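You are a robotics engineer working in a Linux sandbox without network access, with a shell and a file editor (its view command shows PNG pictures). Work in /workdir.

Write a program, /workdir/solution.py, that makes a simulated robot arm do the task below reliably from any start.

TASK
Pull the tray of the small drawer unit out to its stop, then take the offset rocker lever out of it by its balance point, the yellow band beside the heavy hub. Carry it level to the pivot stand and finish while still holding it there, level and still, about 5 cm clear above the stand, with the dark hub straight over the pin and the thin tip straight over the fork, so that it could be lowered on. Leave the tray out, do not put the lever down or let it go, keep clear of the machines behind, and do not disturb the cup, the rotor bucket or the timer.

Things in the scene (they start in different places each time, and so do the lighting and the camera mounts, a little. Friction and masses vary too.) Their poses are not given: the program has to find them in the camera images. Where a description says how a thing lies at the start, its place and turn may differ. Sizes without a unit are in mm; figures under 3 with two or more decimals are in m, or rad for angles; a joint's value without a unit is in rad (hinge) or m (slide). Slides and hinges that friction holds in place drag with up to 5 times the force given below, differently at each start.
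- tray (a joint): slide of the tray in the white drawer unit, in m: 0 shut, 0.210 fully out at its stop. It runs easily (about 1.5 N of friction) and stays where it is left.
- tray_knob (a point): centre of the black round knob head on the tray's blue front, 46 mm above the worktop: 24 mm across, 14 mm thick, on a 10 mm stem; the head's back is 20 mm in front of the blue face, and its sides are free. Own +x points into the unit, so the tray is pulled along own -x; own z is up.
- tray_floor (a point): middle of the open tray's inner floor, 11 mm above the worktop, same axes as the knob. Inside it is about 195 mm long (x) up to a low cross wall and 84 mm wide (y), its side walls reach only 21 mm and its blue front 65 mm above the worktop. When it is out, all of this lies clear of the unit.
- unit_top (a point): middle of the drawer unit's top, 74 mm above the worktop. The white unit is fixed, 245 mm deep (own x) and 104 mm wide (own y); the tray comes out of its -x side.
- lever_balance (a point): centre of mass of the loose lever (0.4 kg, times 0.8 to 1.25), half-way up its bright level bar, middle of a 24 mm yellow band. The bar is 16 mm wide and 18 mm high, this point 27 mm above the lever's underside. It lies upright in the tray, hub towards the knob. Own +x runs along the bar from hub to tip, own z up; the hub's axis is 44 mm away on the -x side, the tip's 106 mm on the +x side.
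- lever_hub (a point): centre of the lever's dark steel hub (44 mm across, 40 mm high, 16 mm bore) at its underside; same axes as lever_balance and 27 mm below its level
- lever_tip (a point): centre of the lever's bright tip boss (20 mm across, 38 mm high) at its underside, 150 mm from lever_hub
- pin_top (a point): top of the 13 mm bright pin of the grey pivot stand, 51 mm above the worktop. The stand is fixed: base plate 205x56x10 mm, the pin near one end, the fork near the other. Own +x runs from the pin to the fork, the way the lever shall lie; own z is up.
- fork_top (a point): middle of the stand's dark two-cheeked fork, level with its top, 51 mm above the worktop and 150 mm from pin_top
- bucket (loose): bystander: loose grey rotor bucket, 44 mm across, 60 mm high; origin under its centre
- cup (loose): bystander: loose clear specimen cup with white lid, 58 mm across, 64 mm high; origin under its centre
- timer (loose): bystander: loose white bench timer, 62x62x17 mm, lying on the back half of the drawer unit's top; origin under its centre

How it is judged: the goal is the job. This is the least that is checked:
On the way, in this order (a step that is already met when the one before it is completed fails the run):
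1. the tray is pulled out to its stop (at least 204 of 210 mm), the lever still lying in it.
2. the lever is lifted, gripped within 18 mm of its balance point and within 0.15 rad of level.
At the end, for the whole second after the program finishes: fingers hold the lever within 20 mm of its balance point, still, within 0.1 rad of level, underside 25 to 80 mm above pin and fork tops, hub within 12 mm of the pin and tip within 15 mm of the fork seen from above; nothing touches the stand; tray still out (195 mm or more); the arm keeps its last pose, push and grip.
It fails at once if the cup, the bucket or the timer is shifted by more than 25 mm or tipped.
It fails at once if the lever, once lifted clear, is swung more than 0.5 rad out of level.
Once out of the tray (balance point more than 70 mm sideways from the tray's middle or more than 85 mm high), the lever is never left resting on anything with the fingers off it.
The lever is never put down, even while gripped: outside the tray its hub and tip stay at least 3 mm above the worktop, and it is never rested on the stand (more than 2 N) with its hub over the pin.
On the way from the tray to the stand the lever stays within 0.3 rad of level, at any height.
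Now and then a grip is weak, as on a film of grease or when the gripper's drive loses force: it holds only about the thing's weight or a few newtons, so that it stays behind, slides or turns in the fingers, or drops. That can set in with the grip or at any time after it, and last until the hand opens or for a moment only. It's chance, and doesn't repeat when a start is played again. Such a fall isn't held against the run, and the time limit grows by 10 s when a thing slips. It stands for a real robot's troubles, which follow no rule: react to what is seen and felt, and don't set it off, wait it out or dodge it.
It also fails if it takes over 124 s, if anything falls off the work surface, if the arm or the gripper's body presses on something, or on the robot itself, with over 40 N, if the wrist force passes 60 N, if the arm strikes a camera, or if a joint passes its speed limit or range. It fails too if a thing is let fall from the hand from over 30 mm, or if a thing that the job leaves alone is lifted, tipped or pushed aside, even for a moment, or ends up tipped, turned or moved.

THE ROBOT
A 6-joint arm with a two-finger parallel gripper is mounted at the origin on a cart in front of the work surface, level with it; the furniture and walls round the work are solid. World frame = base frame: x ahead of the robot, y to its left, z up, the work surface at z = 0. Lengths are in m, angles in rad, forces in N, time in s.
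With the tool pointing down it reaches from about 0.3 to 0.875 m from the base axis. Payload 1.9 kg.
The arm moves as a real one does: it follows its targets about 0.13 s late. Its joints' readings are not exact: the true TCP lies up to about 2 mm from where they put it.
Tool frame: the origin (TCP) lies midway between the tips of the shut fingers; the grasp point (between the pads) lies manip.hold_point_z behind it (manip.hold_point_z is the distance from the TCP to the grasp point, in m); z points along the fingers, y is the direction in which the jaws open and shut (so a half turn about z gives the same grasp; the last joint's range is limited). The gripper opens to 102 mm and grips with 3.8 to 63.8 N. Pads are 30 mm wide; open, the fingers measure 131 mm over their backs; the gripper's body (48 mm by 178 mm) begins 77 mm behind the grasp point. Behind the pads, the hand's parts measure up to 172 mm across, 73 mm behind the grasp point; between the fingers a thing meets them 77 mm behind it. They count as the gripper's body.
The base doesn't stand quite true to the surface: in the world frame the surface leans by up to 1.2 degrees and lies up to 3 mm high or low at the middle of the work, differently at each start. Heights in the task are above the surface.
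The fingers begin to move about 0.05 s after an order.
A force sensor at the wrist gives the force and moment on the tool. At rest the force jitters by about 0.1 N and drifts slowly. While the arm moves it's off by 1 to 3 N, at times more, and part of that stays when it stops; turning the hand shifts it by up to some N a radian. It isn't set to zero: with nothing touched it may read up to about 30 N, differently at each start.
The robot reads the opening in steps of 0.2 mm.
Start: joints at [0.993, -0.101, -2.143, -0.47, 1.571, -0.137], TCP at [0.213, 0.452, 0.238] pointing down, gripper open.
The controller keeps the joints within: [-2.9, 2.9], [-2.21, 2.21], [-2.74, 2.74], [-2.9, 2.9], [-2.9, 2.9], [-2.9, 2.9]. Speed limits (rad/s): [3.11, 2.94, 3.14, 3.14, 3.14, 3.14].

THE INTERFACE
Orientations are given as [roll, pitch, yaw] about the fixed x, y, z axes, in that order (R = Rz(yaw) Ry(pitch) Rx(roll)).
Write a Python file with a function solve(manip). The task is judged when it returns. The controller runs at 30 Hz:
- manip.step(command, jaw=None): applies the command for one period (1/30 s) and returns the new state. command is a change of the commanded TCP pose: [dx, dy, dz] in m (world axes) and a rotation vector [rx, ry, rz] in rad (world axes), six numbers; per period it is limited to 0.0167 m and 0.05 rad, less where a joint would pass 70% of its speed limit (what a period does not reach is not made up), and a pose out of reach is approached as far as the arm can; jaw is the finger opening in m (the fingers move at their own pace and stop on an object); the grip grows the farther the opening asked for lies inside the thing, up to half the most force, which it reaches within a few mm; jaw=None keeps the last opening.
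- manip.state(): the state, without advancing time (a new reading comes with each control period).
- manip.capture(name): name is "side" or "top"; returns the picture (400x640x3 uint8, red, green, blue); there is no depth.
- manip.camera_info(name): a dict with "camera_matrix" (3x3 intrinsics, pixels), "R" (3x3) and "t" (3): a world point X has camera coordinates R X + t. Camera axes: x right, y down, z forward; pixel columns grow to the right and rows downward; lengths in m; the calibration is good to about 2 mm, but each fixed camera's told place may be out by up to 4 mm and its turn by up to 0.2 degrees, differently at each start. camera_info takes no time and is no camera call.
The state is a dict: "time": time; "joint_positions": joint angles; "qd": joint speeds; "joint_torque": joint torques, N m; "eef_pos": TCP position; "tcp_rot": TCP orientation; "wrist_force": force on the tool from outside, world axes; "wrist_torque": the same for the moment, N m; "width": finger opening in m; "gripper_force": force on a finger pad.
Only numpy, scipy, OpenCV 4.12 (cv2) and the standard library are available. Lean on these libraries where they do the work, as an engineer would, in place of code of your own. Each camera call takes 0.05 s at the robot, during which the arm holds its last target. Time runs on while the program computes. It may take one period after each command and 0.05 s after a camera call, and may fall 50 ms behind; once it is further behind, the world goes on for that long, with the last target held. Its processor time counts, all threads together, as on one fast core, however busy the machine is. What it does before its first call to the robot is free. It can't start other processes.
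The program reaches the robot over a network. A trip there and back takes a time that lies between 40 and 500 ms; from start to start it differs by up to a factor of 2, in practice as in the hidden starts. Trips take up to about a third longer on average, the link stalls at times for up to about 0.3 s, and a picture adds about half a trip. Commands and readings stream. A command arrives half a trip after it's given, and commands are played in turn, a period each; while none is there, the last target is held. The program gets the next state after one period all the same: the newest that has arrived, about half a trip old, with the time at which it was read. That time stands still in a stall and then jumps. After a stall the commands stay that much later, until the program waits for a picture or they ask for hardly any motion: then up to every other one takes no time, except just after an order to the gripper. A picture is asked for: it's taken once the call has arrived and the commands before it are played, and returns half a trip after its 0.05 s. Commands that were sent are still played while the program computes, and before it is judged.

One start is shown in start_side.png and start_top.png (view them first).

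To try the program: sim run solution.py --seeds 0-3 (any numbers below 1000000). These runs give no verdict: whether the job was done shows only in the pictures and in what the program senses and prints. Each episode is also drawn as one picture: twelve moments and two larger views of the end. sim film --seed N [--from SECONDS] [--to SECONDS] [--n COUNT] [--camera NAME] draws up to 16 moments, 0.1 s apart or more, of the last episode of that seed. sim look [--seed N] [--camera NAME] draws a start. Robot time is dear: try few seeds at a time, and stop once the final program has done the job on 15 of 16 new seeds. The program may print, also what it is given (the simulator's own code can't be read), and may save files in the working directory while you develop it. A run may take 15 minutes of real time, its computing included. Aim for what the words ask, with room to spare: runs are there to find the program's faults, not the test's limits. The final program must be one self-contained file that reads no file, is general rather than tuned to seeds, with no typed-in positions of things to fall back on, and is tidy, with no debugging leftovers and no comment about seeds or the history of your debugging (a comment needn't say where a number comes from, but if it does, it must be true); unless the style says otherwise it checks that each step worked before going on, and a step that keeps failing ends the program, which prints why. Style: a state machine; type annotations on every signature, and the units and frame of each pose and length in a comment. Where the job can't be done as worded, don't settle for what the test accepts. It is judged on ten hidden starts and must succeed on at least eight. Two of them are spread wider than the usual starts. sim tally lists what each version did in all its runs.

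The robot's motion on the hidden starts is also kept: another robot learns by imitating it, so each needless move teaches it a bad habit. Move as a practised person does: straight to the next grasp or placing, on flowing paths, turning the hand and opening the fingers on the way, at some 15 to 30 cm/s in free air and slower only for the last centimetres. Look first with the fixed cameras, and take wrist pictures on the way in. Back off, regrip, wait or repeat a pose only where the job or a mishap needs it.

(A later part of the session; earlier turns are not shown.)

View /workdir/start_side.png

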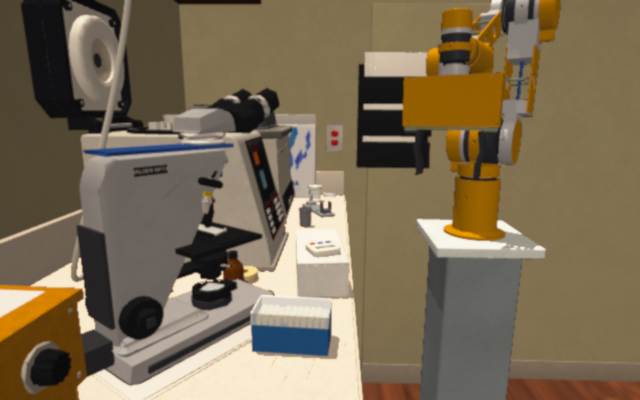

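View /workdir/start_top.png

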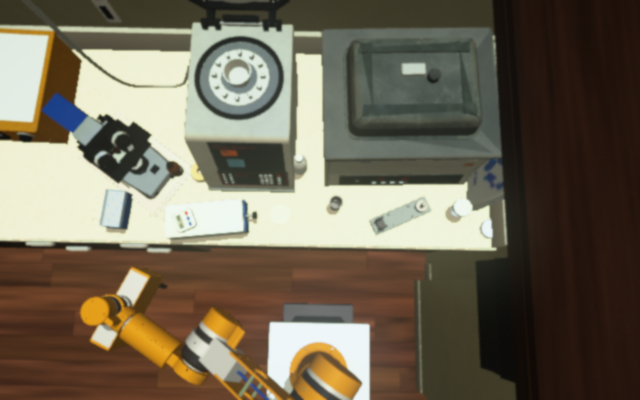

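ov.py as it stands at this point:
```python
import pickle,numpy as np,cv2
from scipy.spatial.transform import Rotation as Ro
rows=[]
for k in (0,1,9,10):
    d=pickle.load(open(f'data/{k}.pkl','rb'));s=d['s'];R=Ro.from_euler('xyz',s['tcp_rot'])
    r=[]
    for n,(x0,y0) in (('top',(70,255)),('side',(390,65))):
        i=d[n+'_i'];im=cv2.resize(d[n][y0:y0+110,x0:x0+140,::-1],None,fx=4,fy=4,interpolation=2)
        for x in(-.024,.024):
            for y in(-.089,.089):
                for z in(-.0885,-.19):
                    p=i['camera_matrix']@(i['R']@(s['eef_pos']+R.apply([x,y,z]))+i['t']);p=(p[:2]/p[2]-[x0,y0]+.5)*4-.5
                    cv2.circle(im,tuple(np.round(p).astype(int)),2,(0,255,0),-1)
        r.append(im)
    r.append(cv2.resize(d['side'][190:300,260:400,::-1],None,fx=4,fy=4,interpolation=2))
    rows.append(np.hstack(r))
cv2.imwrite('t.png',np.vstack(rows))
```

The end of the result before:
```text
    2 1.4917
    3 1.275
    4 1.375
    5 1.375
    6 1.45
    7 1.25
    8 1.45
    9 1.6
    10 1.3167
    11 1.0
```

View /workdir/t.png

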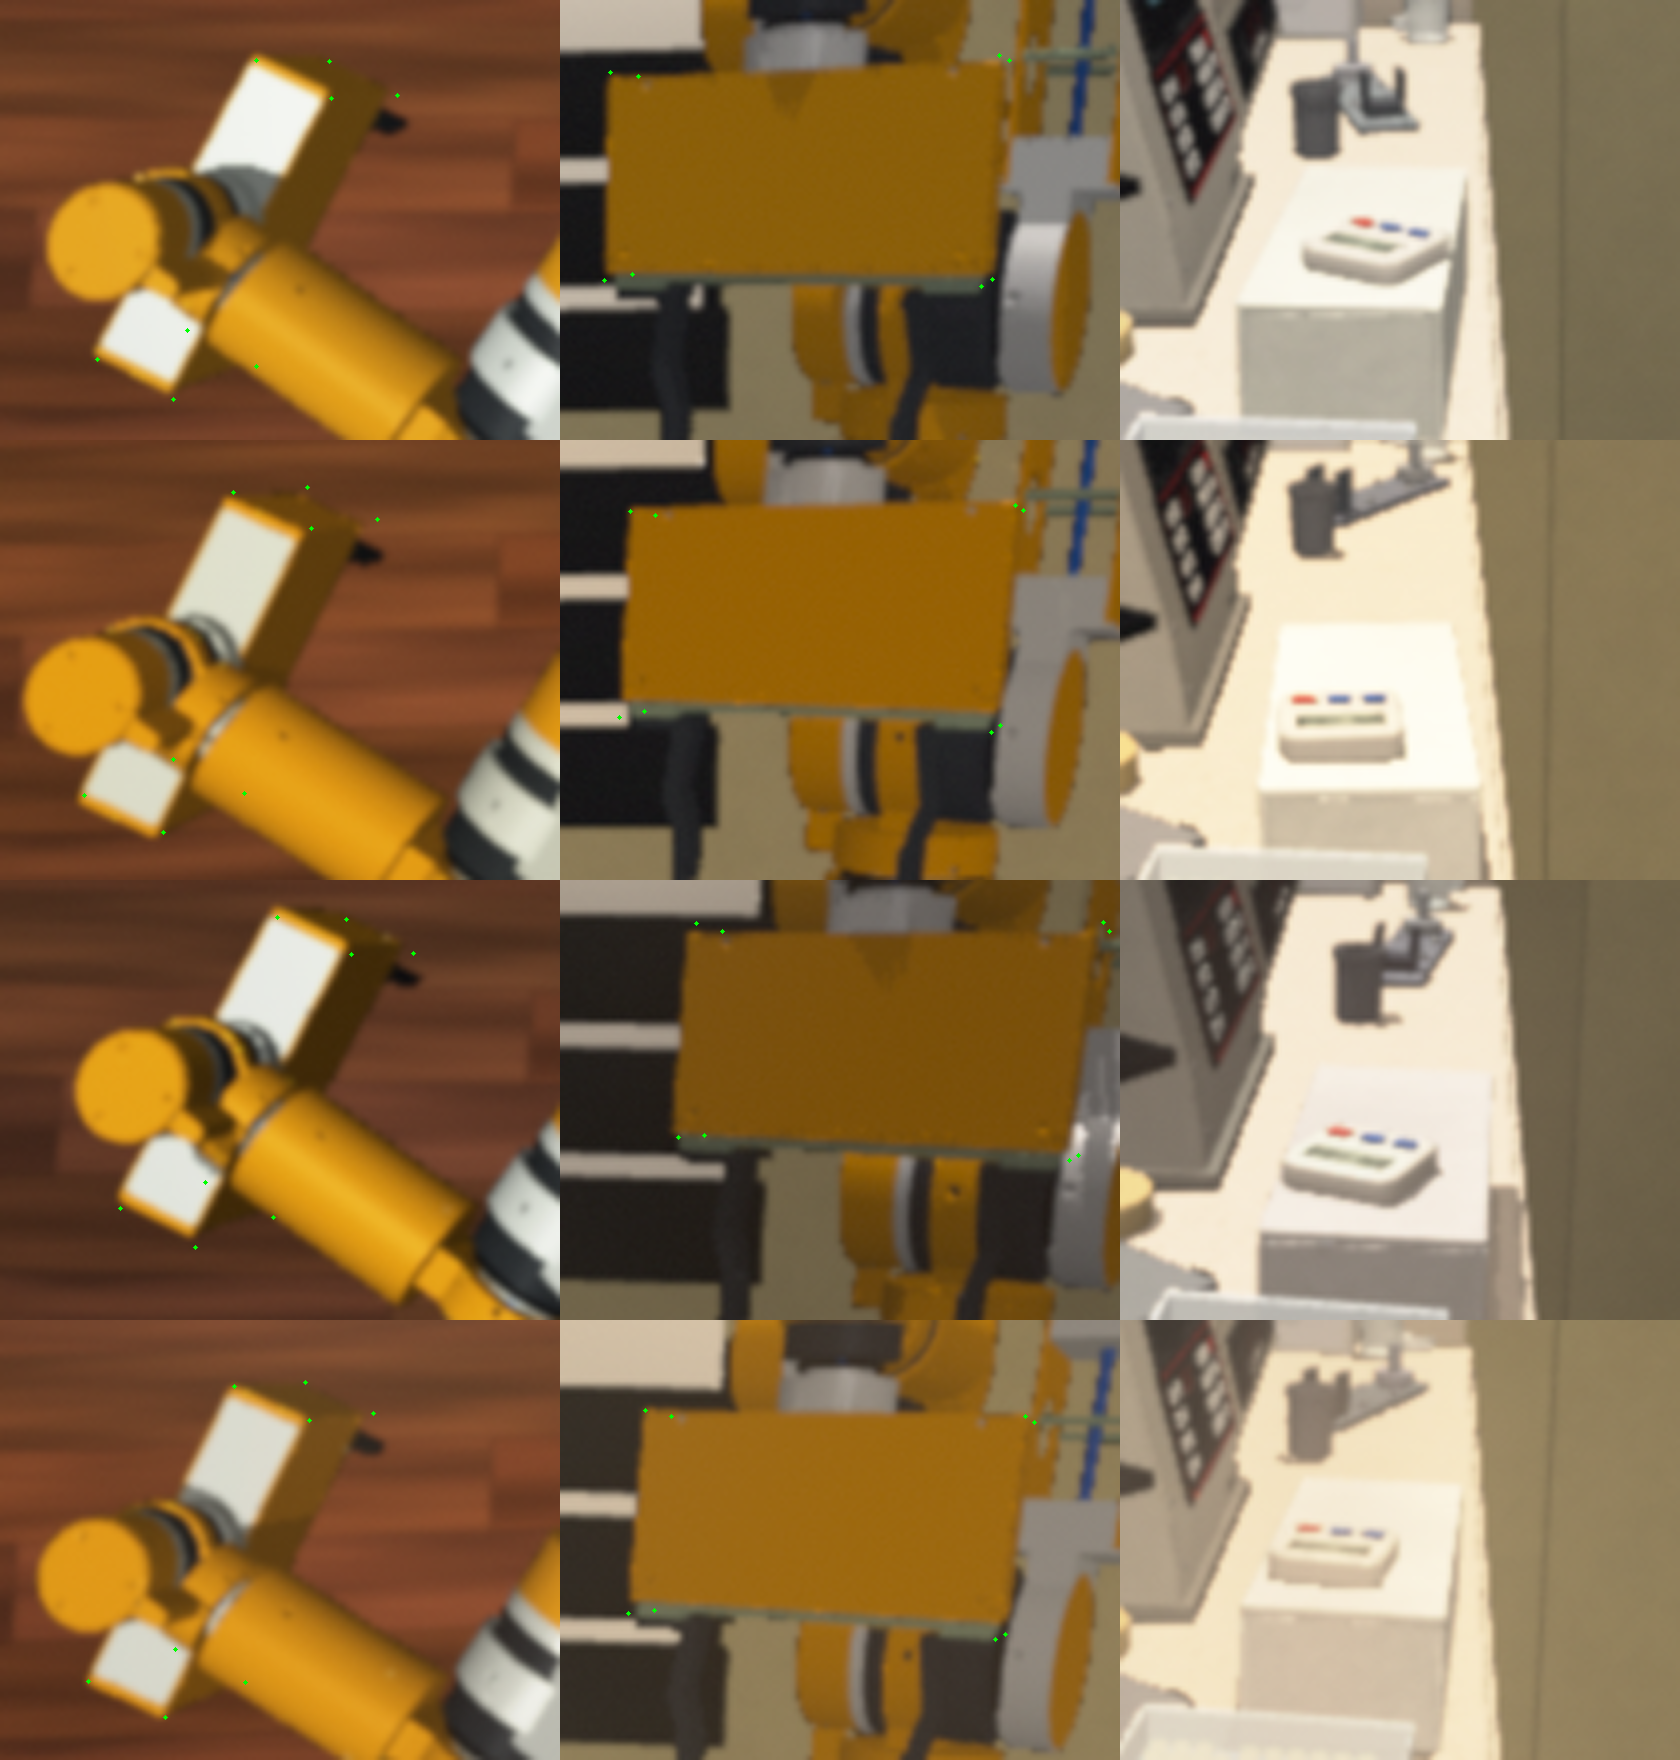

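```bash
cd /workdir; cat > vis.py <<'E'
from __future__ import annotations

from dataclasses import dataclass, replace
from enum import Enum, auto
from typing import Any, Callable

import cv2
import numpy as np
from scipy.ndimage import gaussian_filter1d
from scipy.optimize import least_squares
from scipy.signal import find_peaks
from scipy.spatial.transform import Rotation

Array = np.ndarray
Segment = tuple[Array, Array]  # two end points, m, own frame of the thing they lie on

UP = np.array([0.0, 0.0, 1.0])

# Drawer unit, m. Unit frame: origin on the worktop under the middle of the top's front edge,
# +x into the unit, z up.
UNIT_DEPTH, UNIT_WIDTH, UNIT_HEIGHT = 0.245, 0.104, 0.074
KNOB_SHUT = np.array([-0.033, 0.0, 0.046])
KNOB_DIAMETER = 0.024
FRONT_HEIGHT = 0.065

# The gripper's body as the cameras see it, m, tool frame.
PLATE_HALF = (0.0215, 0.0835)  # white back plate: half sizes along x and y
PLATE_Z = -0.190
FACE_HALF = (0.024, 0.088)  # orange broad faces: distance from the axis, half length
FACE_Z = (-0.092, -0.189)


class Failure(Exception):
    """A step cannot be completed; the message says why."""


@dataclass(frozen=True)
class Pose:
    """A frame in the world: position in m, and orientation."""

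    pos: Array
    rot: Rotation

    def point(self, own: Array | list[float]) -> Array:
        """Own-frame points (m) in the world frame (m)."""
        return self.pos + self.rot.apply(own)

    def own(self, world: Array) -> Array:
        """World points (m) in the own frame (m)."""
        return self.rot.apply(world - self.pos, inverse=True)

    def nudged(self, delta: Array) -> Pose:
        """Shifted by delta[:3] (m) and turned in place by delta[3:] (rad), in world axes."""
        return Pose(self.pos + delta[:3], Rotation.from_rotvec(delta[3:]) * self.rot)

    @property
    def yaw(self) -> float:
        """Heading of the own x axis, rad, world frame."""
        x, y, _ = self.rot.apply([1.0, 0.0, 0.0])
        return float(np.arctan2(y, x))

    def height_at(self, world: Array) -> float:
        """World z (m) of the own plane z = 0 over the world point (m)."""
        normal = self.rot.apply(UP)
        return float(self.pos[2] - normal[:2] @ (world[:2] - self.pos[:2]) / normal[2])


def flat_pose(pos: Array, yaw: float) -> Pose:
    """A level frame at pos (m, world) heading yaw (rad)."""
    return Pose(np.asarray(pos, float), Rotation.from_euler("z", yaw))


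@dataclass(frozen=True)
class View:
    """A picture (float RGB) with the camera's intrinsics (pixels) and its pose in the world."""

    image: Array
    matrix: Array
    camera: Pose

    def project(self, world: Array) -> Array:
        """Pixels (column, row) of world points (m) of shape (..., 3)."""
        rays = (world - self.camera.pos) @ self.camera.rot.as_matrix() @ self.matrix.T
        return rays[..., :2] / rays[..., 2:]

    def colours(self, pixels: Array) -> Array:
        """Interpolated colours at pixels of shape (n, m, 2)."""
        return cv2.remap(self.image, pixels.astype(np.float32), None, cv2.INTER_CUBIC,
                         borderMode=cv2.BORDER_REPLICATE)

    def patch(self, frame: Pose, xs: Array, ys: Array, z: float) -> tuple[Array, Array]:
        """The plane z of frame sampled at xs, ys (all m, own): colours and own points."""
        own = np.stack(np.broadcast_arrays(xs[:, None], ys[None, :], z), axis=-1)
        return self.colours(self.project(own @ frame.rot.as_matrix().T + frame.pos)), own


def span(low: float, high: float, step: float = 0.001) -> Array:
    """Evenly spaced lengths (m) from low to high inclusive."""
    return np.linspace(low, high, int(round((high - low) / step)) + 1)


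def centroid(weight: Array, points: Array) -> Array:
    """Weighted mean of a grid of points (m)."""
    return np.tensordot(weight, points, 2) / max(float(weight.sum()), 1e-9)


def blueness(colours: Array) -> Array:
    """How much bluer than red, -1 to 1, whatever the brightness."""
    return (colours[..., 2] - colours[..., 0]) / (colours[..., 2] + colours[..., 0] + 30.0)


def blobs(mask: Array, own: Array, least: int) -> list[Array]:
    """The points (m) of each connected part of mask that has at least `least` cells."""
    count, labels, stats, _ = cv2.connectedComponentsWithStats(mask.astype(np.uint8))
    return [own[labels == k] for k in range(1, count) if stats[k, cv2.CC_STAT_AREA] >= least]


def long_axis(points: Array) -> tuple[Array, float, float]:
    """Centre (m), heading (rad) and length (m) of an oblong blob of points."""
    variance, axes = np.linalg.eigh(np.cov(points[:, :2].T))
    return points.mean(axis=0), float(np.arctan2(axes[1, 1], axes[0, 1])), float(np.sqrt(12 * variance[1]))


@dataclass(frozen=True)
class Edges:
    """Measured outline: own-frame points (m), the pixels they were found at, and the normals there."""

    own: Array
    pixels: Array
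    normals: Array

    def misfit(self, view: View, pose: Pose) -> Array:
        """Distances (pixels) between the outline as measured and as it would be at pose."""
        return np.sum((view.project(pose.point(self.own)) - self.pixels) * self.normals, axis=1)


def find_edges(view: View, pose: Pose, segments: list[Segment], reach: float, share: float) -> Edges:
    """Find the outline of a plain face within reach (pixels) of where pose puts its segments.

    Each segment is searched in four pieces, from the inside outwards, for the first colour step
    that has at least the given share of the strength of the strongest.
    """
    inside = view.project(pose.point(np.mean(segments, axis=(0, 1))))
    across = np.arange(-reach, reach + 0.01, 0.2)
    found = []
    for start, end in segments:
        own = np.linspace(start, end, 32)
        line = view.project(pose.point(own))
        normal = (line[-1] - line[0])[::-1] * [1.0, -1.0]
        normal *= np.sign(normal @ (line[0] - inside)) / np.linalg.norm(normal)
        profiles = view.colours(line[:, None] + across[:, None] * normal).reshape(4, 8, -1, 3).mean(axis=1)
        steps = np.linalg.norm(gaussian_filter1d(profiles, 2.5, axis=1, order=1, mode="nearest"), axis=2) / 0.2
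        for step, point in zip(steps, own.reshape(4, 8, 3).mean(axis=1)):
            peaks, _ = find_peaks(step, height=max(2.5, share * step.max()), prominence=1.0)
            if len(peaks):
                found.append(np.r_[point, view.project(pose.point(point)) + across[peaks[0]] * normal, normal])
    rows = np.reshape(found, (-1, 7))
    return Edges(rows[:, :3], rows[:, 3:5], rows[:, 5:])


def outline(corners: list[list[float]], trim: float = 0.1) -> list[Segment]:
    """The sides of a polygon (m), each shortened at both ends by the share trim."""
    points = np.array(corners)
    return [(a + trim * (b - a), b - trim * (b - a)) for a, b in zip(points, np.roll(points, -1, axis=0))]


def rectangle(x: tuple[float, float], half_width: float, z: float) -> list[Segment]:
    """Outline of a level rectangle (m): first the side at x[0], third the side at x[1]."""
    return outline([[x[0], -half_width, z], [x[0], half_width, z], [x[1], half_width, z], [x[1], -half_width, z]])


def hand_plate() -> list[Segment]:
    """Outline of the two ends of the gripper's back plate, which stick out beside the wrist (tool frame)."""
    x, y = PLATE_HALF
    ends = [(np.array([-0.7 * x, s * y, PLATE_Z]), np.array([0.7 * x, s * y, PLATE_Z])) for s in (-1, 1)]
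    sides = [(np.array([r * x, s * 0.74 * y, PLATE_Z]), np.array([r * x, s * 0.93 * y, PLATE_Z]))
             for r in (-1, 1) for s in (-1, 1)]
    return ends + sides


def hand_face(hand: Pose, view: View) -> list[Segment]:
    """Outline of the gripper's broad face that is turned to the camera (tool frame)."""
    x, y = np.sign(hand.own(view.camera.pos)[0]) * FACE_HALF[0], FACE_HALF[1]
    return outline([[x, -y, FACE_Z[0]], [x, y, FACE_Z[0]], [x, y, FACE_Z[1]], [x, -y, FACE_Z[1]]])


def bench_patch(top: View, surface: Pose, z: float) -> tuple[Array, Array]:
    """Colours and world points (m) of the region in front of the robot, z (m) above surface."""
    xs, ys = span(0.30, 0.75, 0.003), span(-0.72, 0.72, 0.003)
    world = np.stack(np.broadcast_arrays(xs[:, None], ys[None, :], 0.0), axis=-1)
    normal = surface.rot.apply(UP)
    world[..., 2] = z + surface.pos[2] - (world[..., :2] - surface.pos[:2]) @ normal[:2] / normal[2]
    return top.colours(top.project(world)), world


def find_knob(top: View, unit: Pose, near: float) -> tuple[Array, float]:
    """Centre (m, unit frame) and contrast (0 to 1) of the black knob head, looked for about x = near (m)."""
    colours, own = top.patch(unit, span(near - 0.014, near + 0.014), span(-0.026, 0.026), KNOB_SHUT[2])
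    level = colours.max(axis=2)
    darkest, around = np.percentile(level, [3, 75])
    return centroid(np.clip(darkest + 0.4 * (around - darkest) - level, 0, None), own), float(1 - darkest / around)


def spot_unit(top: View) -> Pose:
    """Rough unit frame: a blue strip as long as the unit is wide, with a knob in front and a white top behind."""
    colours, world = bench_patch(top, flat_pose(np.zeros(3), 0.0), 0.8 * FRONT_HEIGHT)
    best, best_score = None, 0.3
    for points in blobs(blueness(colours) > 0.17, world, 25):
        centre, heading, length = long_axis(points)
        if abs(length - UNIT_WIDTH) > 0.025:
            continue
        for yaw in (heading + np.pi / 2, heading - np.pi / 2):
            unit = flat_pose(flat_pose(centre * [1, 1, 0], yaw).point([0.005, 0.0, 0.0]), yaw)
            knob, contrast = find_knob(top, unit, KNOB_SHUT[0])
            lid, _ = top.patch(unit, span(0.02, 0.08, 0.005), span(-0.035, 0.035, 0.005), UNIT_HEIGHT)
            score = contrast * np.percentile(lid.min(axis=2), 20) / np.percentile(colours, 90)
            if score > best_score and abs(knob[1]) < 0.01:
                best, best_score = replace(unit, pos=unit.point([0.0, knob[1], 0.0])), score
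    if best is None:
        raise Failure("the drawer unit's blue front and knob are not in view")
    return best


def survey(top: View, side: View, hand: Pose) -> tuple[View, View, Pose]:
    """Both views with their cameras corrected, and the unit frame, which also gives the worktop's plane.

    The hand, whose pose the robot knows, and the unit's top are fitted in both pictures at once.
    """
    rough = spot_unit(top)
    lid = rectangle((0.0, UNIT_DEPTH), UNIT_WIDTH / 2, UNIT_HEIGHT)
    face = hand_face(hand, side)
    camera_spread = [0.002] * 3 + [0.002] * 3  # m, rad
    spread = np.array(2 * camera_spread + [0.003, 0.005, 0.005, 0.012, 0.012, 0.03])

    def unpack(x: Array) -> tuple[View, View, Pose]:
        delta = x * spread
        return (replace(top, camera=top.camera.nudged(delta[:6])),
                replace(side, camera=side.camera.nudged(delta[6:12])), rough.nudged(delta[12:]))

    def misfit(x: Array, edges: list[Edges]) -> Array:
        above, beside, unit = unpack(x)
        pairs = ((above, hand), (beside, hand), (above, unit), (beside, unit))
        return np.concatenate([x] + [e.misfit(*pair) / 0.4 for e, pair in zip(edges, pairs) if len(e.own)])

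    x = np.zeros(18)
    for reach, sides in ((4.5, lid[:1]), (4.0, lid), (2.5, lid)):
        above, beside, unit = unpack(x)
        edges = [find_edges(replace(above, image=above.image * np.float32([0, 0, 1])), hand, hand_plate(), reach, 0.5),
                 find_edges(beside, hand, face, reach, 0.25),
                 find_edges(above, unit, lid, reach, 0.1),
                 find_edges(beside, unit, lid, reach, 0.1)][:3 if len(sides) == 1 else 4]
        x = least_squares(misfit, x, args=(edges,), loss="cauchy", f_scale=1.5, max_nfev=8, ftol=1e-3).x
    DBG.update(edges=edges, x=x*spread)
    return unpack(x)
DBG={}
E
cat > tv.py <<'E'
import pickle,time,sys
from vis import *
import vis
np.set_printoptions(precision=2,suppress=True,linewidth=220)
def view(im,i): return View(im.astype(np.float32),i['camera_matrix'],Pose(-i['R'].T@i['t'],Rotation.from_matrix(i['R'].T)))
def load(k):
    d=pickle.load(open(f'data/{k}.pkl','rb'));s=d['s']
    return view(d['top'],d['top_i']),view(d['side'],d['side_i']),Pose(s['eef_pos'],Rotation.from_euler('xyz',s['tcp_rot']))
def crop(v,pose,e,w,h,Z=3):
    c=e.pixels.mean(0);x0,y0=int(c[0]-w/2),int(c[1]-h/2)
    im=cv2.resize(v.image[y0:y0+h,x0:x0+w,::-1].astype('u1'),None,fx=Z,fy=Z,interpolation=2)
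    for p,r in zip(e.pixels,e.misfit(v,pose)): cv2.circle(im,tuple(np.round((p-[x0,y0]+.5)*Z-.5).astype(int)),1,(0,200,0) if abs(r)<.6 else (0,0,255),-1)
    return im
if __name__=='__main__':
  rows=[];allr=[{} for _ in range(4)]
  for k in range(12):
    top,side,hand=load(k);t=time.process_time();a,b,u=survey(top,side,hand);t=time.process_time()-t
    kn,c=find_knob(a,u,KNOB_SHUT[0])
    print(k,'%.2f'%t,u.pos*1e3,u.rot.as_euler('xyz',degrees=True),'knob',kn*1e3,round(c,2),u.point(kn)*1e3,DBG['x'][:12]*1e3)
    prs=((a,hand),(b,hand),(a,u),(b,u))
    rows.append(np.hstack([crop(v,p,e,w,90) for (v,p),e,w in zip(prs,DBG['edges'],(70,115,95,70))]))
    for j,((v,p),e) in enumerate(zip(prs,DBG['edges'])):
        for o,r in zip(e.own,e.misfit(v,p)): allr[j].setdefault(tuple(np.round(o*1e3).tolist()),[]).append(r)
  for j in range(4):
    print(j)
    for o,r in allr[j].items(): print('  ',o,len(r),'%.2f %.2f'%(np.median(r),1.48*np.median(abs(r-np.median(r)))),end='\n' if len(sys.argv)>1 else ';')
  cv2.imwrite('t.png',np.hstack([np.vstack(rows[:6]),np.vstack(rows[6:])]))
E
OMP_NUM_THREADS=1 python3 tv.py
```

View /workdir/t.png

```text
0 0.06 [462.47 276.7    0.62] [ 0.39 -0.26 86.5 ] knob [-34.02   0.16  46.  ] 0.82 [460.53 242.53  46.46] [ -4.34   4.95 -14.08  -0.1   -0.16   0.75  -0.29  -1.66   0.06   0.37   0.84  -0.57]
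1 0.05 [473.51 342.52   0.35] [ 0.41  0.16 92.28] knob [-29.8    1.52  46.  ] 0.86 [473.5  312.83  46.44] [  0.19   0.94 -11.17  -0.34  -0.99  -0.06  -0.92  -9.96  -1.06   2.24   0.36  -0.81]
2 0.05 [459.75 280.68  -1.35] [ 0.47 -1.45 87.31] knob [-32.35  -0.12  46.  ] 0.74 [458.67 247.19  43.81] [ -2.49   4.17 -11.41  -0.07  -0.12   0.34  -1.46   0.27   1.12  -0.67   0.59  -1.62]
3 0.05 [475.04 276.31 -10.56] [ 0.07 -2.47 89.63] knob [-35.62   1.25  46.  ] 0.81 [473.6  238.75  33.87] [-0.34  2.92 -3.   -0.13 -1.22 -0.14  1.48 16.99 -6.45  0.57  0.47  0.91]
4 0.05 [468.73 274.    -0.59] [ 0.91  0.56 88.1 ] knob [-29.79  -1.37  46.  ] 0.84 [469.86 244.61  45.67] [ 0.07  1.44 -3.33 -0.38 -1.64 -0.25 -1.21 -0.25  0.53  0.24  0.45 -1.38]
5 0.05 [469.6  327.45   1.47] [ 0.17 -0.73 88.03] knob [-31.49   0.17  46.  ] 0.83 [468.46 295.4   47.07] [-0.97  2.56 -5.49 -0.2  -0.21  0.26  0.19 -0.61 -1.29  1.89  0.37  0.12]
6 0.05 [485.15 612.63 -11.36] [ -0.03   0.85 -94.03] knob [-25.05  -0.11  46.  ] 0.6 [486.77 636.94  35.01] [-0.13  2.45 -6.89  0.12 -0.12 -0.07  2.55 -0.8  -1.78  1.36 -1.14  1.19]
7 0.06 [467.91 338.06   2.28] [ 0.19 -0.81 88.  ] knob [-31.98   0.53  46.  ] 0.85 [466.39 305.47  47.82] [-0.35  2.56 -6.93 -0.14 -0.66 -0.24  0.82 -1.38 -1.92  2.36  0.23  0.6 ]
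8 0.05 [468.   346.9   -4.66] [ 0.1  -0.08 91.36] knob [-30.67  -0.44  46.  ] 0.83 [469.25 316.2   41.3 ] [ -0.46   4.35 -12.23   0.14   0.02  -0.14  -0.03  -0.69  -3.47   3.63  -0.34   0.06]
9 0.05 [467.83 339.89  -8.16] [ 0.82  0.58 88.84] knob [-30.47   0.16  46.  ] 0.83 [467.73 309.87  38.14] [-6.06  1.17 -7.68 -0.18 -0.49  0.57 -2.27 -1.21  1.04 -0.28  0.64 -1.84]
10 0.04 [466.46 282.51  -1.55] [ 0.79 -0.28 87.71] knob [-32.25   1.55  46.  ] 0.71 [464.25 250.1   44.31] [-1.02  2.18 -8.79  0.04  0.11  0.27 -0.42 -0.02 -1.1   1.31 -0.18 -0.59]
11 0.06 [467.52 343.5   -2.51] [ 0.71 -0.26 87.76] knob [-35.57   0.14  46.  ] 0.71 [466.55 307.74  43.32] [-1.29  1.07 -5.15 -0.83  0.32  0.21  1.09 -0.61 -2.    3.54 -0.73  0.93]
0
   (-12.0, -84.0, -190.0) 12 -0.09 0.05;   (-4.0, -84.0, -190.0) 12 -0.09 0.12;   (4.0, -84.0, -190.0) 12 -0.10 0.23;   (12.0, -84.0, -190.0) 12 -0.10 0.04;   (-12.0, 84.0, -190.0) 12 -0.21 0.19;   (-4.0, 84.0, -190.0) 12 -0.21 0.24;   (4.0, 84.0, -190.0) 12 -0.22 0.14;   (12.0, 84.0, -190.0) 12 -0.20 0.18;   (-21.0, -64.0, -190.0) 12 -0.57 0.32;   (-21.0, -68.0, -190.0) 12 -0.54 0.28;   (-21.0, -72.0, -190.0) 12 -0.54 0.28;   (-21.0, -76.0, -190.0) 12 -0.54 0.20;   (-21.0, 64.0, -190.0) 12 -0.53 0.16;   (-21.0, 68.0, -190.0) 12 -0.54 0.18;   (-21.0, 72.0, -190.0) 12 -0.53 0.18;   (-21.0, 76.0, -190.0) 12 -0.52 0.17;   (21.0, -64.0, -190.0) 12 -0.47 0.13;   (21.0, -68.0, -190.0) 12 -0.47 0.14;   (21.0, -72.0, -190.0) 12 -0.47 0.14;   (21.0, -76.0, -190.0) 12 -0.47 0.23;   (21.0, 64.0, -190.0) 12 -0.62 0.21;   (21.0, 68.0, -190.0) 12 -0.63 0.21;   (21.0, 72.0, -190.0) 12 -0.74 0.14;   (21.0, 76.0, -190.0) 12 -0.79 0.28;1
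   (24.0, -55.0, -92.0) 12 1.12 0.59;   (24.0, -18.0, -92.0) 12 1.01 0.52;   (24.0, 18.0, -92.0) 12 1.00 0.46;   (24.0, 55.0, -92.0) 12 0.89 0.51;   (24.0, 88.0, -110.0) 12 -0.50 0.36;   (24.0, 88.0, -130.0) 12 -0.48 0.40;   (24.0, 88.0, -151.0) 12 -0.13 0.18;   (24.0, 88.0, -171.0) 12 -0.68 0.48;   (24.0, 55.0, -189.0) 12 0.31 0.29;   (24.0, 18.0, -189.0) 12 0.62 0.23;   (24.0, -18.0, -189.0) 12 0.54 0.25;   (24.0, -55.0, -189.0) 12 0.07 0.22;   (24.0, -88.0, -171.0) 11 -0.66 0.55;   (24.0, -88.0, -151.0) 11 -1.07 0.84;   (24.0, -88.0, -130.0) 11 -1.48 0.55;   (24.0, -88.0, -110.0) 12 -1.62 0.28;2
   (0.0, -32.0, 74.0) 12 -0.17 0.18;   (0.0, -11.0, 74.0) 12 -0.11 0.16;   (0.0, 11.0, 74.0) 12 0.03 0.14;   (0.0, 32.0, 74.0) 12 -0.11 0.21;   (47.0, 52.0, 74.0) 12 -0.01 0.18;   (97.0, 52.0, 74.0) 12 0.02 0.15;   (148.0, 52.0, 74.0) 12 -0.02 0.20;   (198.0, 52.0, 74.0) 12 0.06 0.12;   (245.0, 32.0, 74.0) 11 -0.07 0.25;   (245.0, 11.0, 74.0) 11 -0.10 0.26;   (245.0, -11.0, 74.0) 11 -0.09 0.26;   (245.0, -32.0, 74.0) 10 -0.21 0.17;   (198.0, -52.0, 74.0) 11 -0.07 0.62;   (148.0, -52.0, 74.0) 12 0.14 0.42;   (97.0, -52.0, 74.0) 12 0.23 0.34;   (47.0, -52.0, 74.0) 11 0.28 0.24;3
   (0.0, -32.0, 74.0) 11 -0.02 0.19;   (0.0, -11.0, 74.0) 11 -0.07 0.06;   (0.0, 11.0, 74.0) 10 -0.06 0.11;   (0.0, 32.0, 74.0) 11 -0.06 0.21;   (47.0, 52.0, 74.0) 11 0.69 0.43;   (97.0, 52.0, 74.0) 12 0.64 0.43;   (148.0, 52.0, 74.0) 12 0.52 0.20;   (198.0, 52.0, 74.0) 12 0.35 0.20;   (245.0, 32.0, 74.0) 12 -0.05 0.12;   (245.0, 11.0, 74.0) 12 0.08 0.07;   (245.0, -11.0, 74.0) 11 -0.01 0.06;   (245.0, -32.0, 74.0) 11 0.05 0.11;   (198.0, -52.0, 74.0) 12 0.59 0.50;   (148.0, -52.0, 74.0) 12 0.37 0.43;   (97.0, -52.0, 74.0) 12 0.27 0.11;   (47.0, -52.0, 74.0) 12 0.23 0.18;
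```

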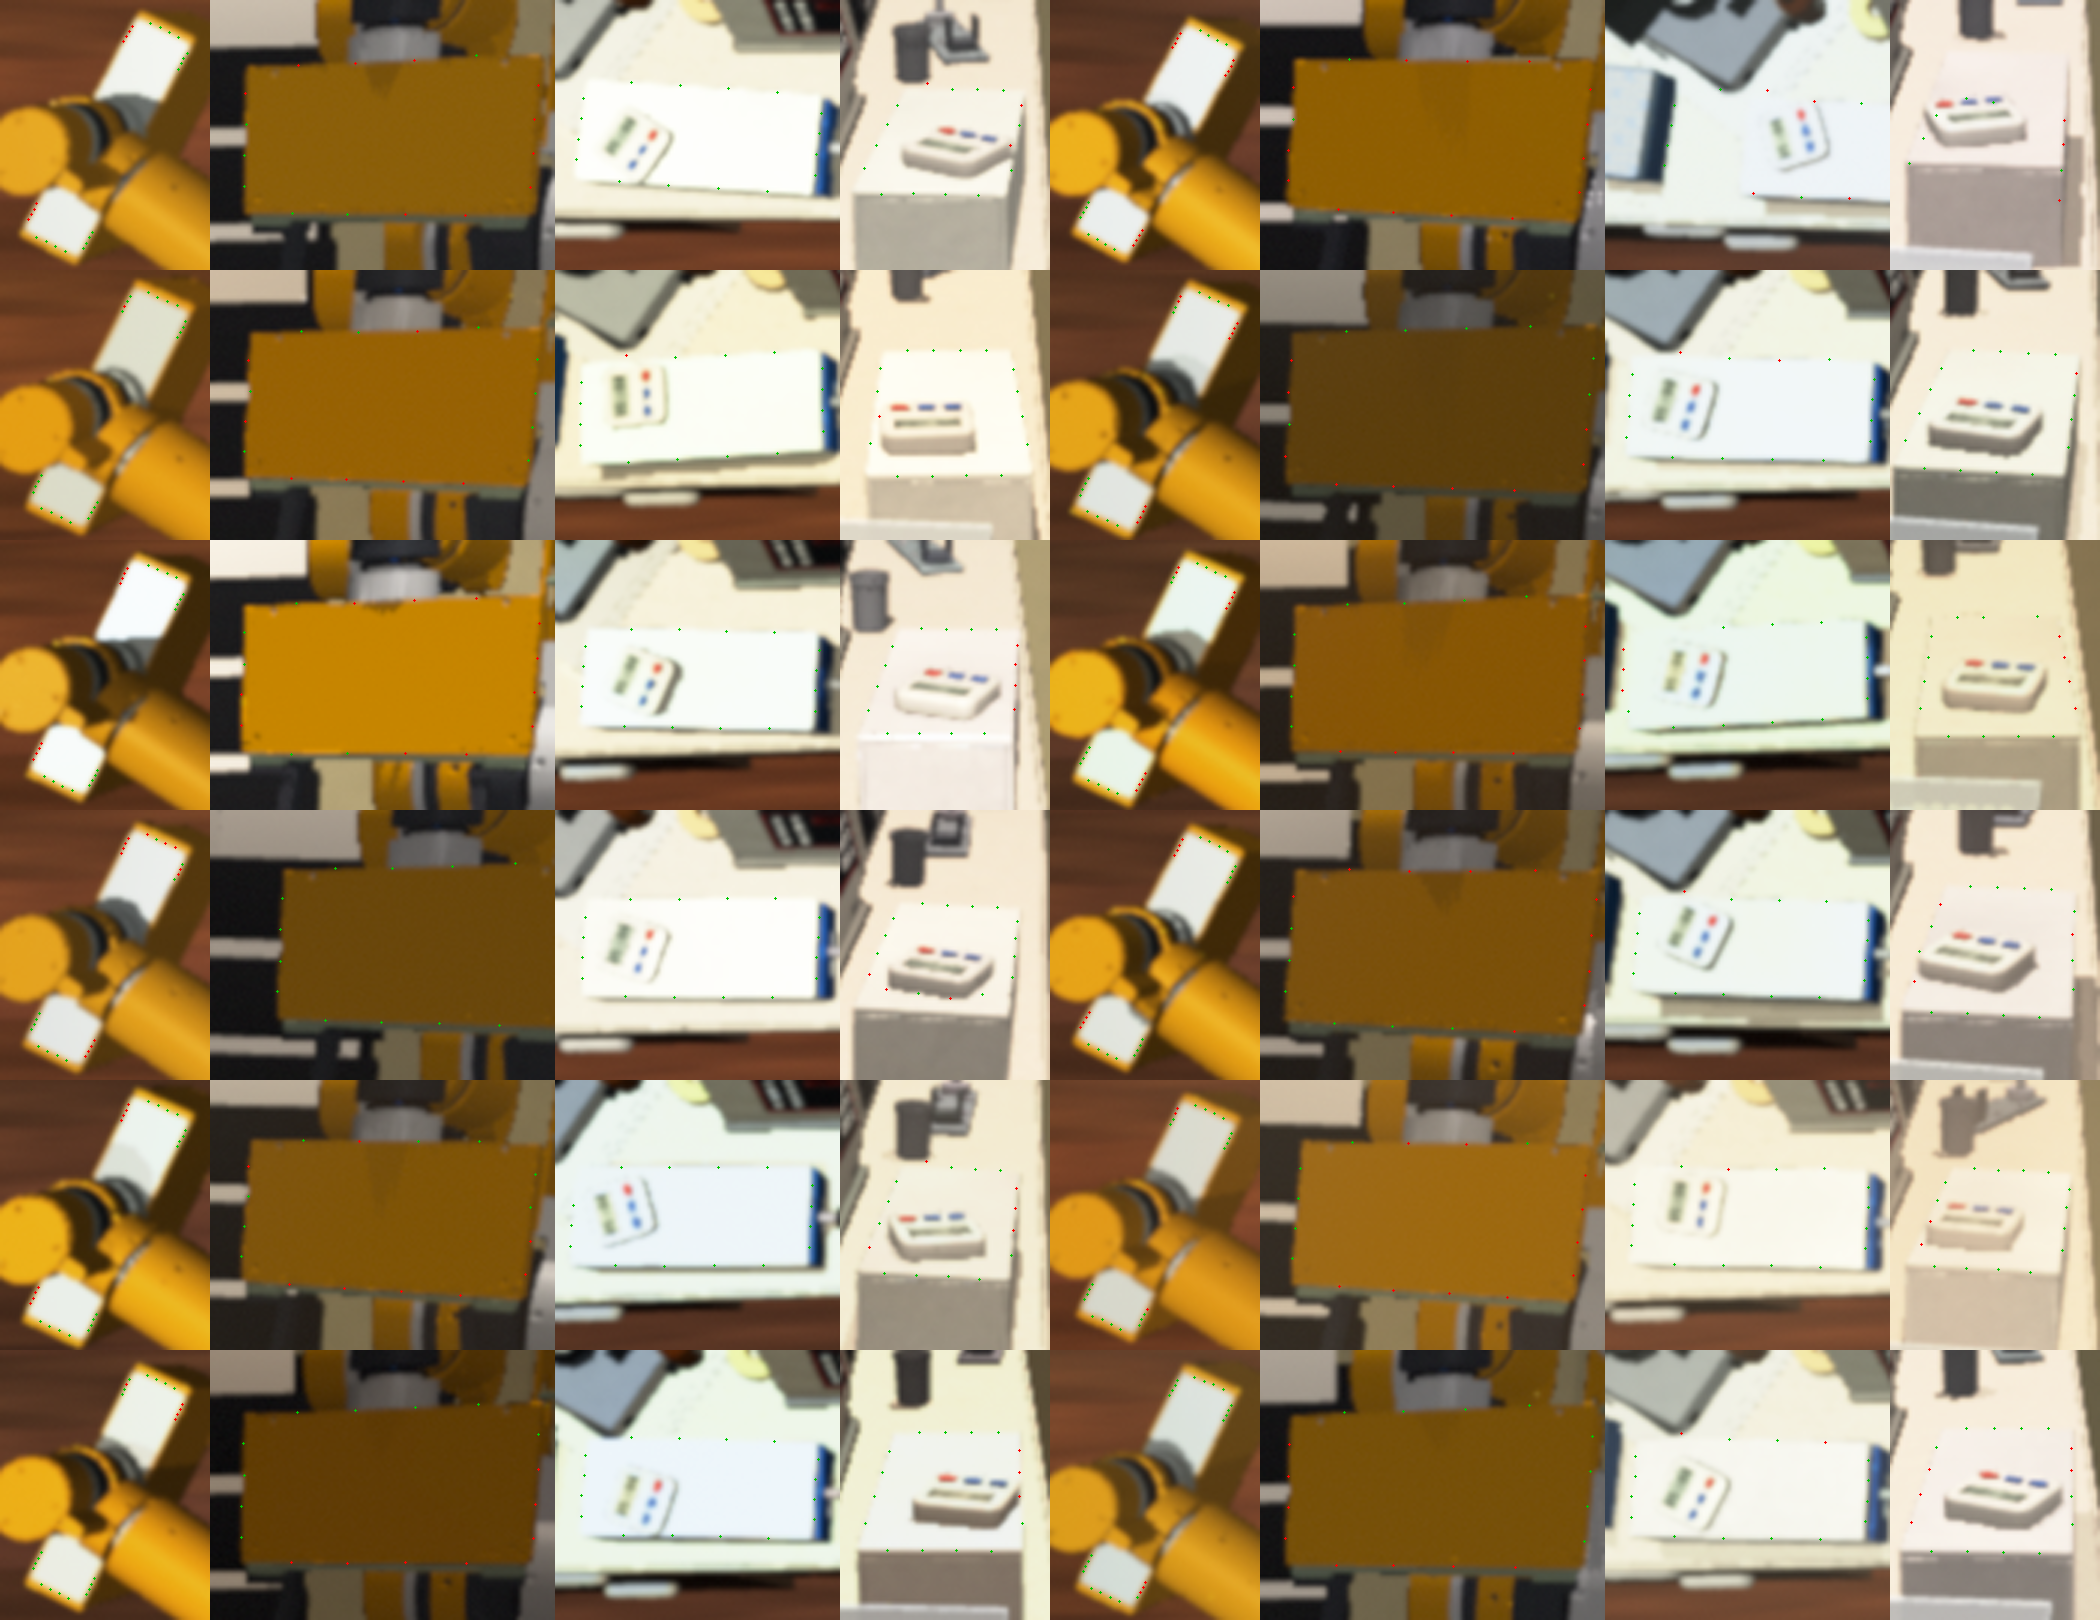

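```bash
cd /workdir; python3 - <<'E'
s=open('vis.py').read()
s=s.replace("[e.misfit(*pair) / 0.4 for e, pair in zip(edges, pairs) if len(e.own)])","[np.arcsinh(e.misfit(*pair) / 0.35) for e, pair in zip(edges, pairs) if len(e.own)])")
s=s.replace(', loss="cauchy", f_scale=1.5, max_nfev=8',', max_nfev=10')
s=s.replace("            if score > best_score and","            DBG.setdefault('c',[]).append(np.r_[centre[:2],yaw,length*1e3,contrast,score,knob[:2]*1e3])\n            if score > best_score and")
s=s.replace("        if abs(length - UNIT_WIDTH) > 0.025:\n","        if abs(length - UNIT_WIDTH) > 0.025:\n            DBG.setdefault('c',[]).append(np.r_[centre[:2],length*1e3])\n")
s=s.replace("[-0.033, 0.0, 0.046]","[-0.030, 0.0, 0.046]")
open('vis.py','w').write(s)
E
cat > t2.py <<'E'
from tv import *
ims=[]
for k in range(12):
    top,side,hand=load(k);DBG['c']=[];spot_unit(top);print(k)
    for c in DBG['c']:
        if len(c)>3 or (abs(c[0]-.47)<.04 and 0<c[1]<.5): print('  ',c)
    c,w=bench_patch(top,flat_pose(np.zeros(3),0),.05); b=blueness(c)[20:100,300:]
    ims.append(np.hstack([c[20:100,300:,::-1],np.repeat((b*400+100)[...,None],3,2)]))
cv2.imwrite('t.png',cv2.resize(np.hstack([np.vstack(ims[:6]),np.vstack(ims[6:])]),None,fx=2.5,fy=2.5))
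E
python3 t2.py
```

View /workdir/t.png

```text
0
   [  0.47   0.27   4.66 101.49   0.14   0.09 -16.14  -0.55]
   [  0.47   0.27   1.51 101.49   0.81   0.82 -34.54  -0.57]
   [  0.5    0.63   4.65 105.69   0.61   0.44 -18.14  -0.54]
   [  0.5    0.63   1.51 105.69   0.54   0.48 -19.12   0.2 ]
   [  0.68  -0.59   3.38 102.     0.3    0.03 -22.03  -0.52]
   [  0.68  -0.59   0.24 102.     0.17   0.06 -18.67 -16.82]
1
   [  0.47   0.34  -1.52  99.09   0.07   0.06 -16.16  -4.4 ]
   [  0.47   0.34  -4.67  99.09   0.86   0.85 -33.28  -0.53]
   [  0.49   0.63   4.64 109.35   0.6    0.46 -18.01  -0.45]
   [  0.49   0.63   1.5  109.35   0.11   0.09 -16.19   1.17]
2
   [  0.46   0.27   4.66  89.52   0.11   0.05 -16.18   4.94]
   [  0.46   0.27   1.52  89.52   0.74   0.75 -34.75  -4.76]
   [  0.5    0.63   4.65 103.8    0.73   0.31 -18.05  -0.58]
   [  0.5    0.63   1.51 103.8    0.25   0.22 -16.29  -1.38]
3
   [  0.47   0.27  -1.57 101.68   0.09   0.08 -16.17  -7.2 ]
   [  0.47   0.27  -4.71 101.68   0.81   0.82 -36.5   -0.59]
   [  0.49   0.62   4.66 106.89   0.64   0.59 -18.07  -0.87]
   [  0.49   0.62   1.52 106.89   0.19   0.17 -16.29  -4.68]
4
   [  0.47   0.27   4.68 100.07   0.03   0.03 -16.15   3.08]
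   [  0.47   0.27   1.53 100.07   0.84   0.82 -34.33  -2.15]
   [  0.49   0.63   4.64 106.47   0.68   0.65 -17.85  -0.7 ]
   [  0.49   0.63   1.49 106.47   0.37   0.3  -16.44  -0.72]
   [  0.67  -0.57   3.47  87.4    0.38   0.01 -20.61  -8.09]
   [  0.67  -0.57   0.32  87.4    0.22   0.07 -27.54   3.96]
5
   [  0.47   0.32   4.68  98.57   0.09   0.08 -16.2    5.03]
   [  0.47   0.32   1.54  98.57   0.82   0.8  -34.93  -1.66]
   [  0.49   0.63   4.65 106.78   0.67   0.62 -17.91  -0.12]
   [  0.49   0.63   1.51 106.78   0.16   0.13 -16.17  -1.15]
6
   [ 0.44  0.28 45.83]
   [  0.49   0.63   4.64 106.53   0.6    0.58 -17.97  -0.44]
   [  0.49   0.63   1.5  106.53   0.23   0.19 -16.21  -1.58]
   [ 0.49  0.28 38.19]
7
   [  0.47   0.34   4.68 100.99   0.09   0.08 -16.26   6.31]
   [  0.47   0.34   1.53 100.99   0.85   0.85 -35.57  -1.41]
   [  0.49   0.63   4.66 105.03   0.7    0.59 -18.23  -0.3 ]
   [  0.49   0.63   1.52 105.03   0.25   0.21 -16.28   1.74]
   [  0.68  -0.59   3.37 105.58   0.48   0.04 -19.42  -2.96]
   [  0.68  -0.59   0.23 105.58   0.17   0.05 -18.89 -17.84]
8
   [  0.47   0.34  -1.54  96.34   0.1    0.07 -16.16  -5.01]
   [  0.47   0.34  -4.68  96.34   0.83   0.8  -34.32  -2.95]
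   [  0.49   0.63   4.64 105.24   0.72   0.58 -17.94  -0.23]
   [  0.49   0.63   1.5  105.24   0.37   0.3  -16.69  -0.51]
9
   [  0.48   0.34   4.7  102.06   0.1    0.08 -16.27  -3.82]
   [  0.48   0.34   1.56 102.06   0.81   0.81 -33.75   1.41]
   [  0.5    0.63   4.64 108.23   0.67   0.6  -17.89  -0.43]
   [  0.5    0.63   1.5  108.23   0.37   0.31 -16.44  -1.85]
10
   [  0.47   0.28   4.68  97.03   0.08   0.07 -16.11  -5.23]
   [  0.47   0.28   1.53  97.03   0.71   0.68 -34.53  -1.43]
11
   [  0.47   0.34   4.67  96.16   0.24   0.2  -16.24  -1.7 ]
   [  0.47   0.34   1.53  96.16   0.71   0.7  -35.87  -0.19]
   [  0.49   0.63   4.64 100.49   0.59   0.52 -18.76  -0.05]
   [  0.49   0.63   1.5  100.49   0.13   0.11 -16.29   0.22]
[ WARN:0@0.456] global loadsave.cpp:1063 imwrite_ Unsupported depth image for selected encoder is fallbacked to CV_8U.
```

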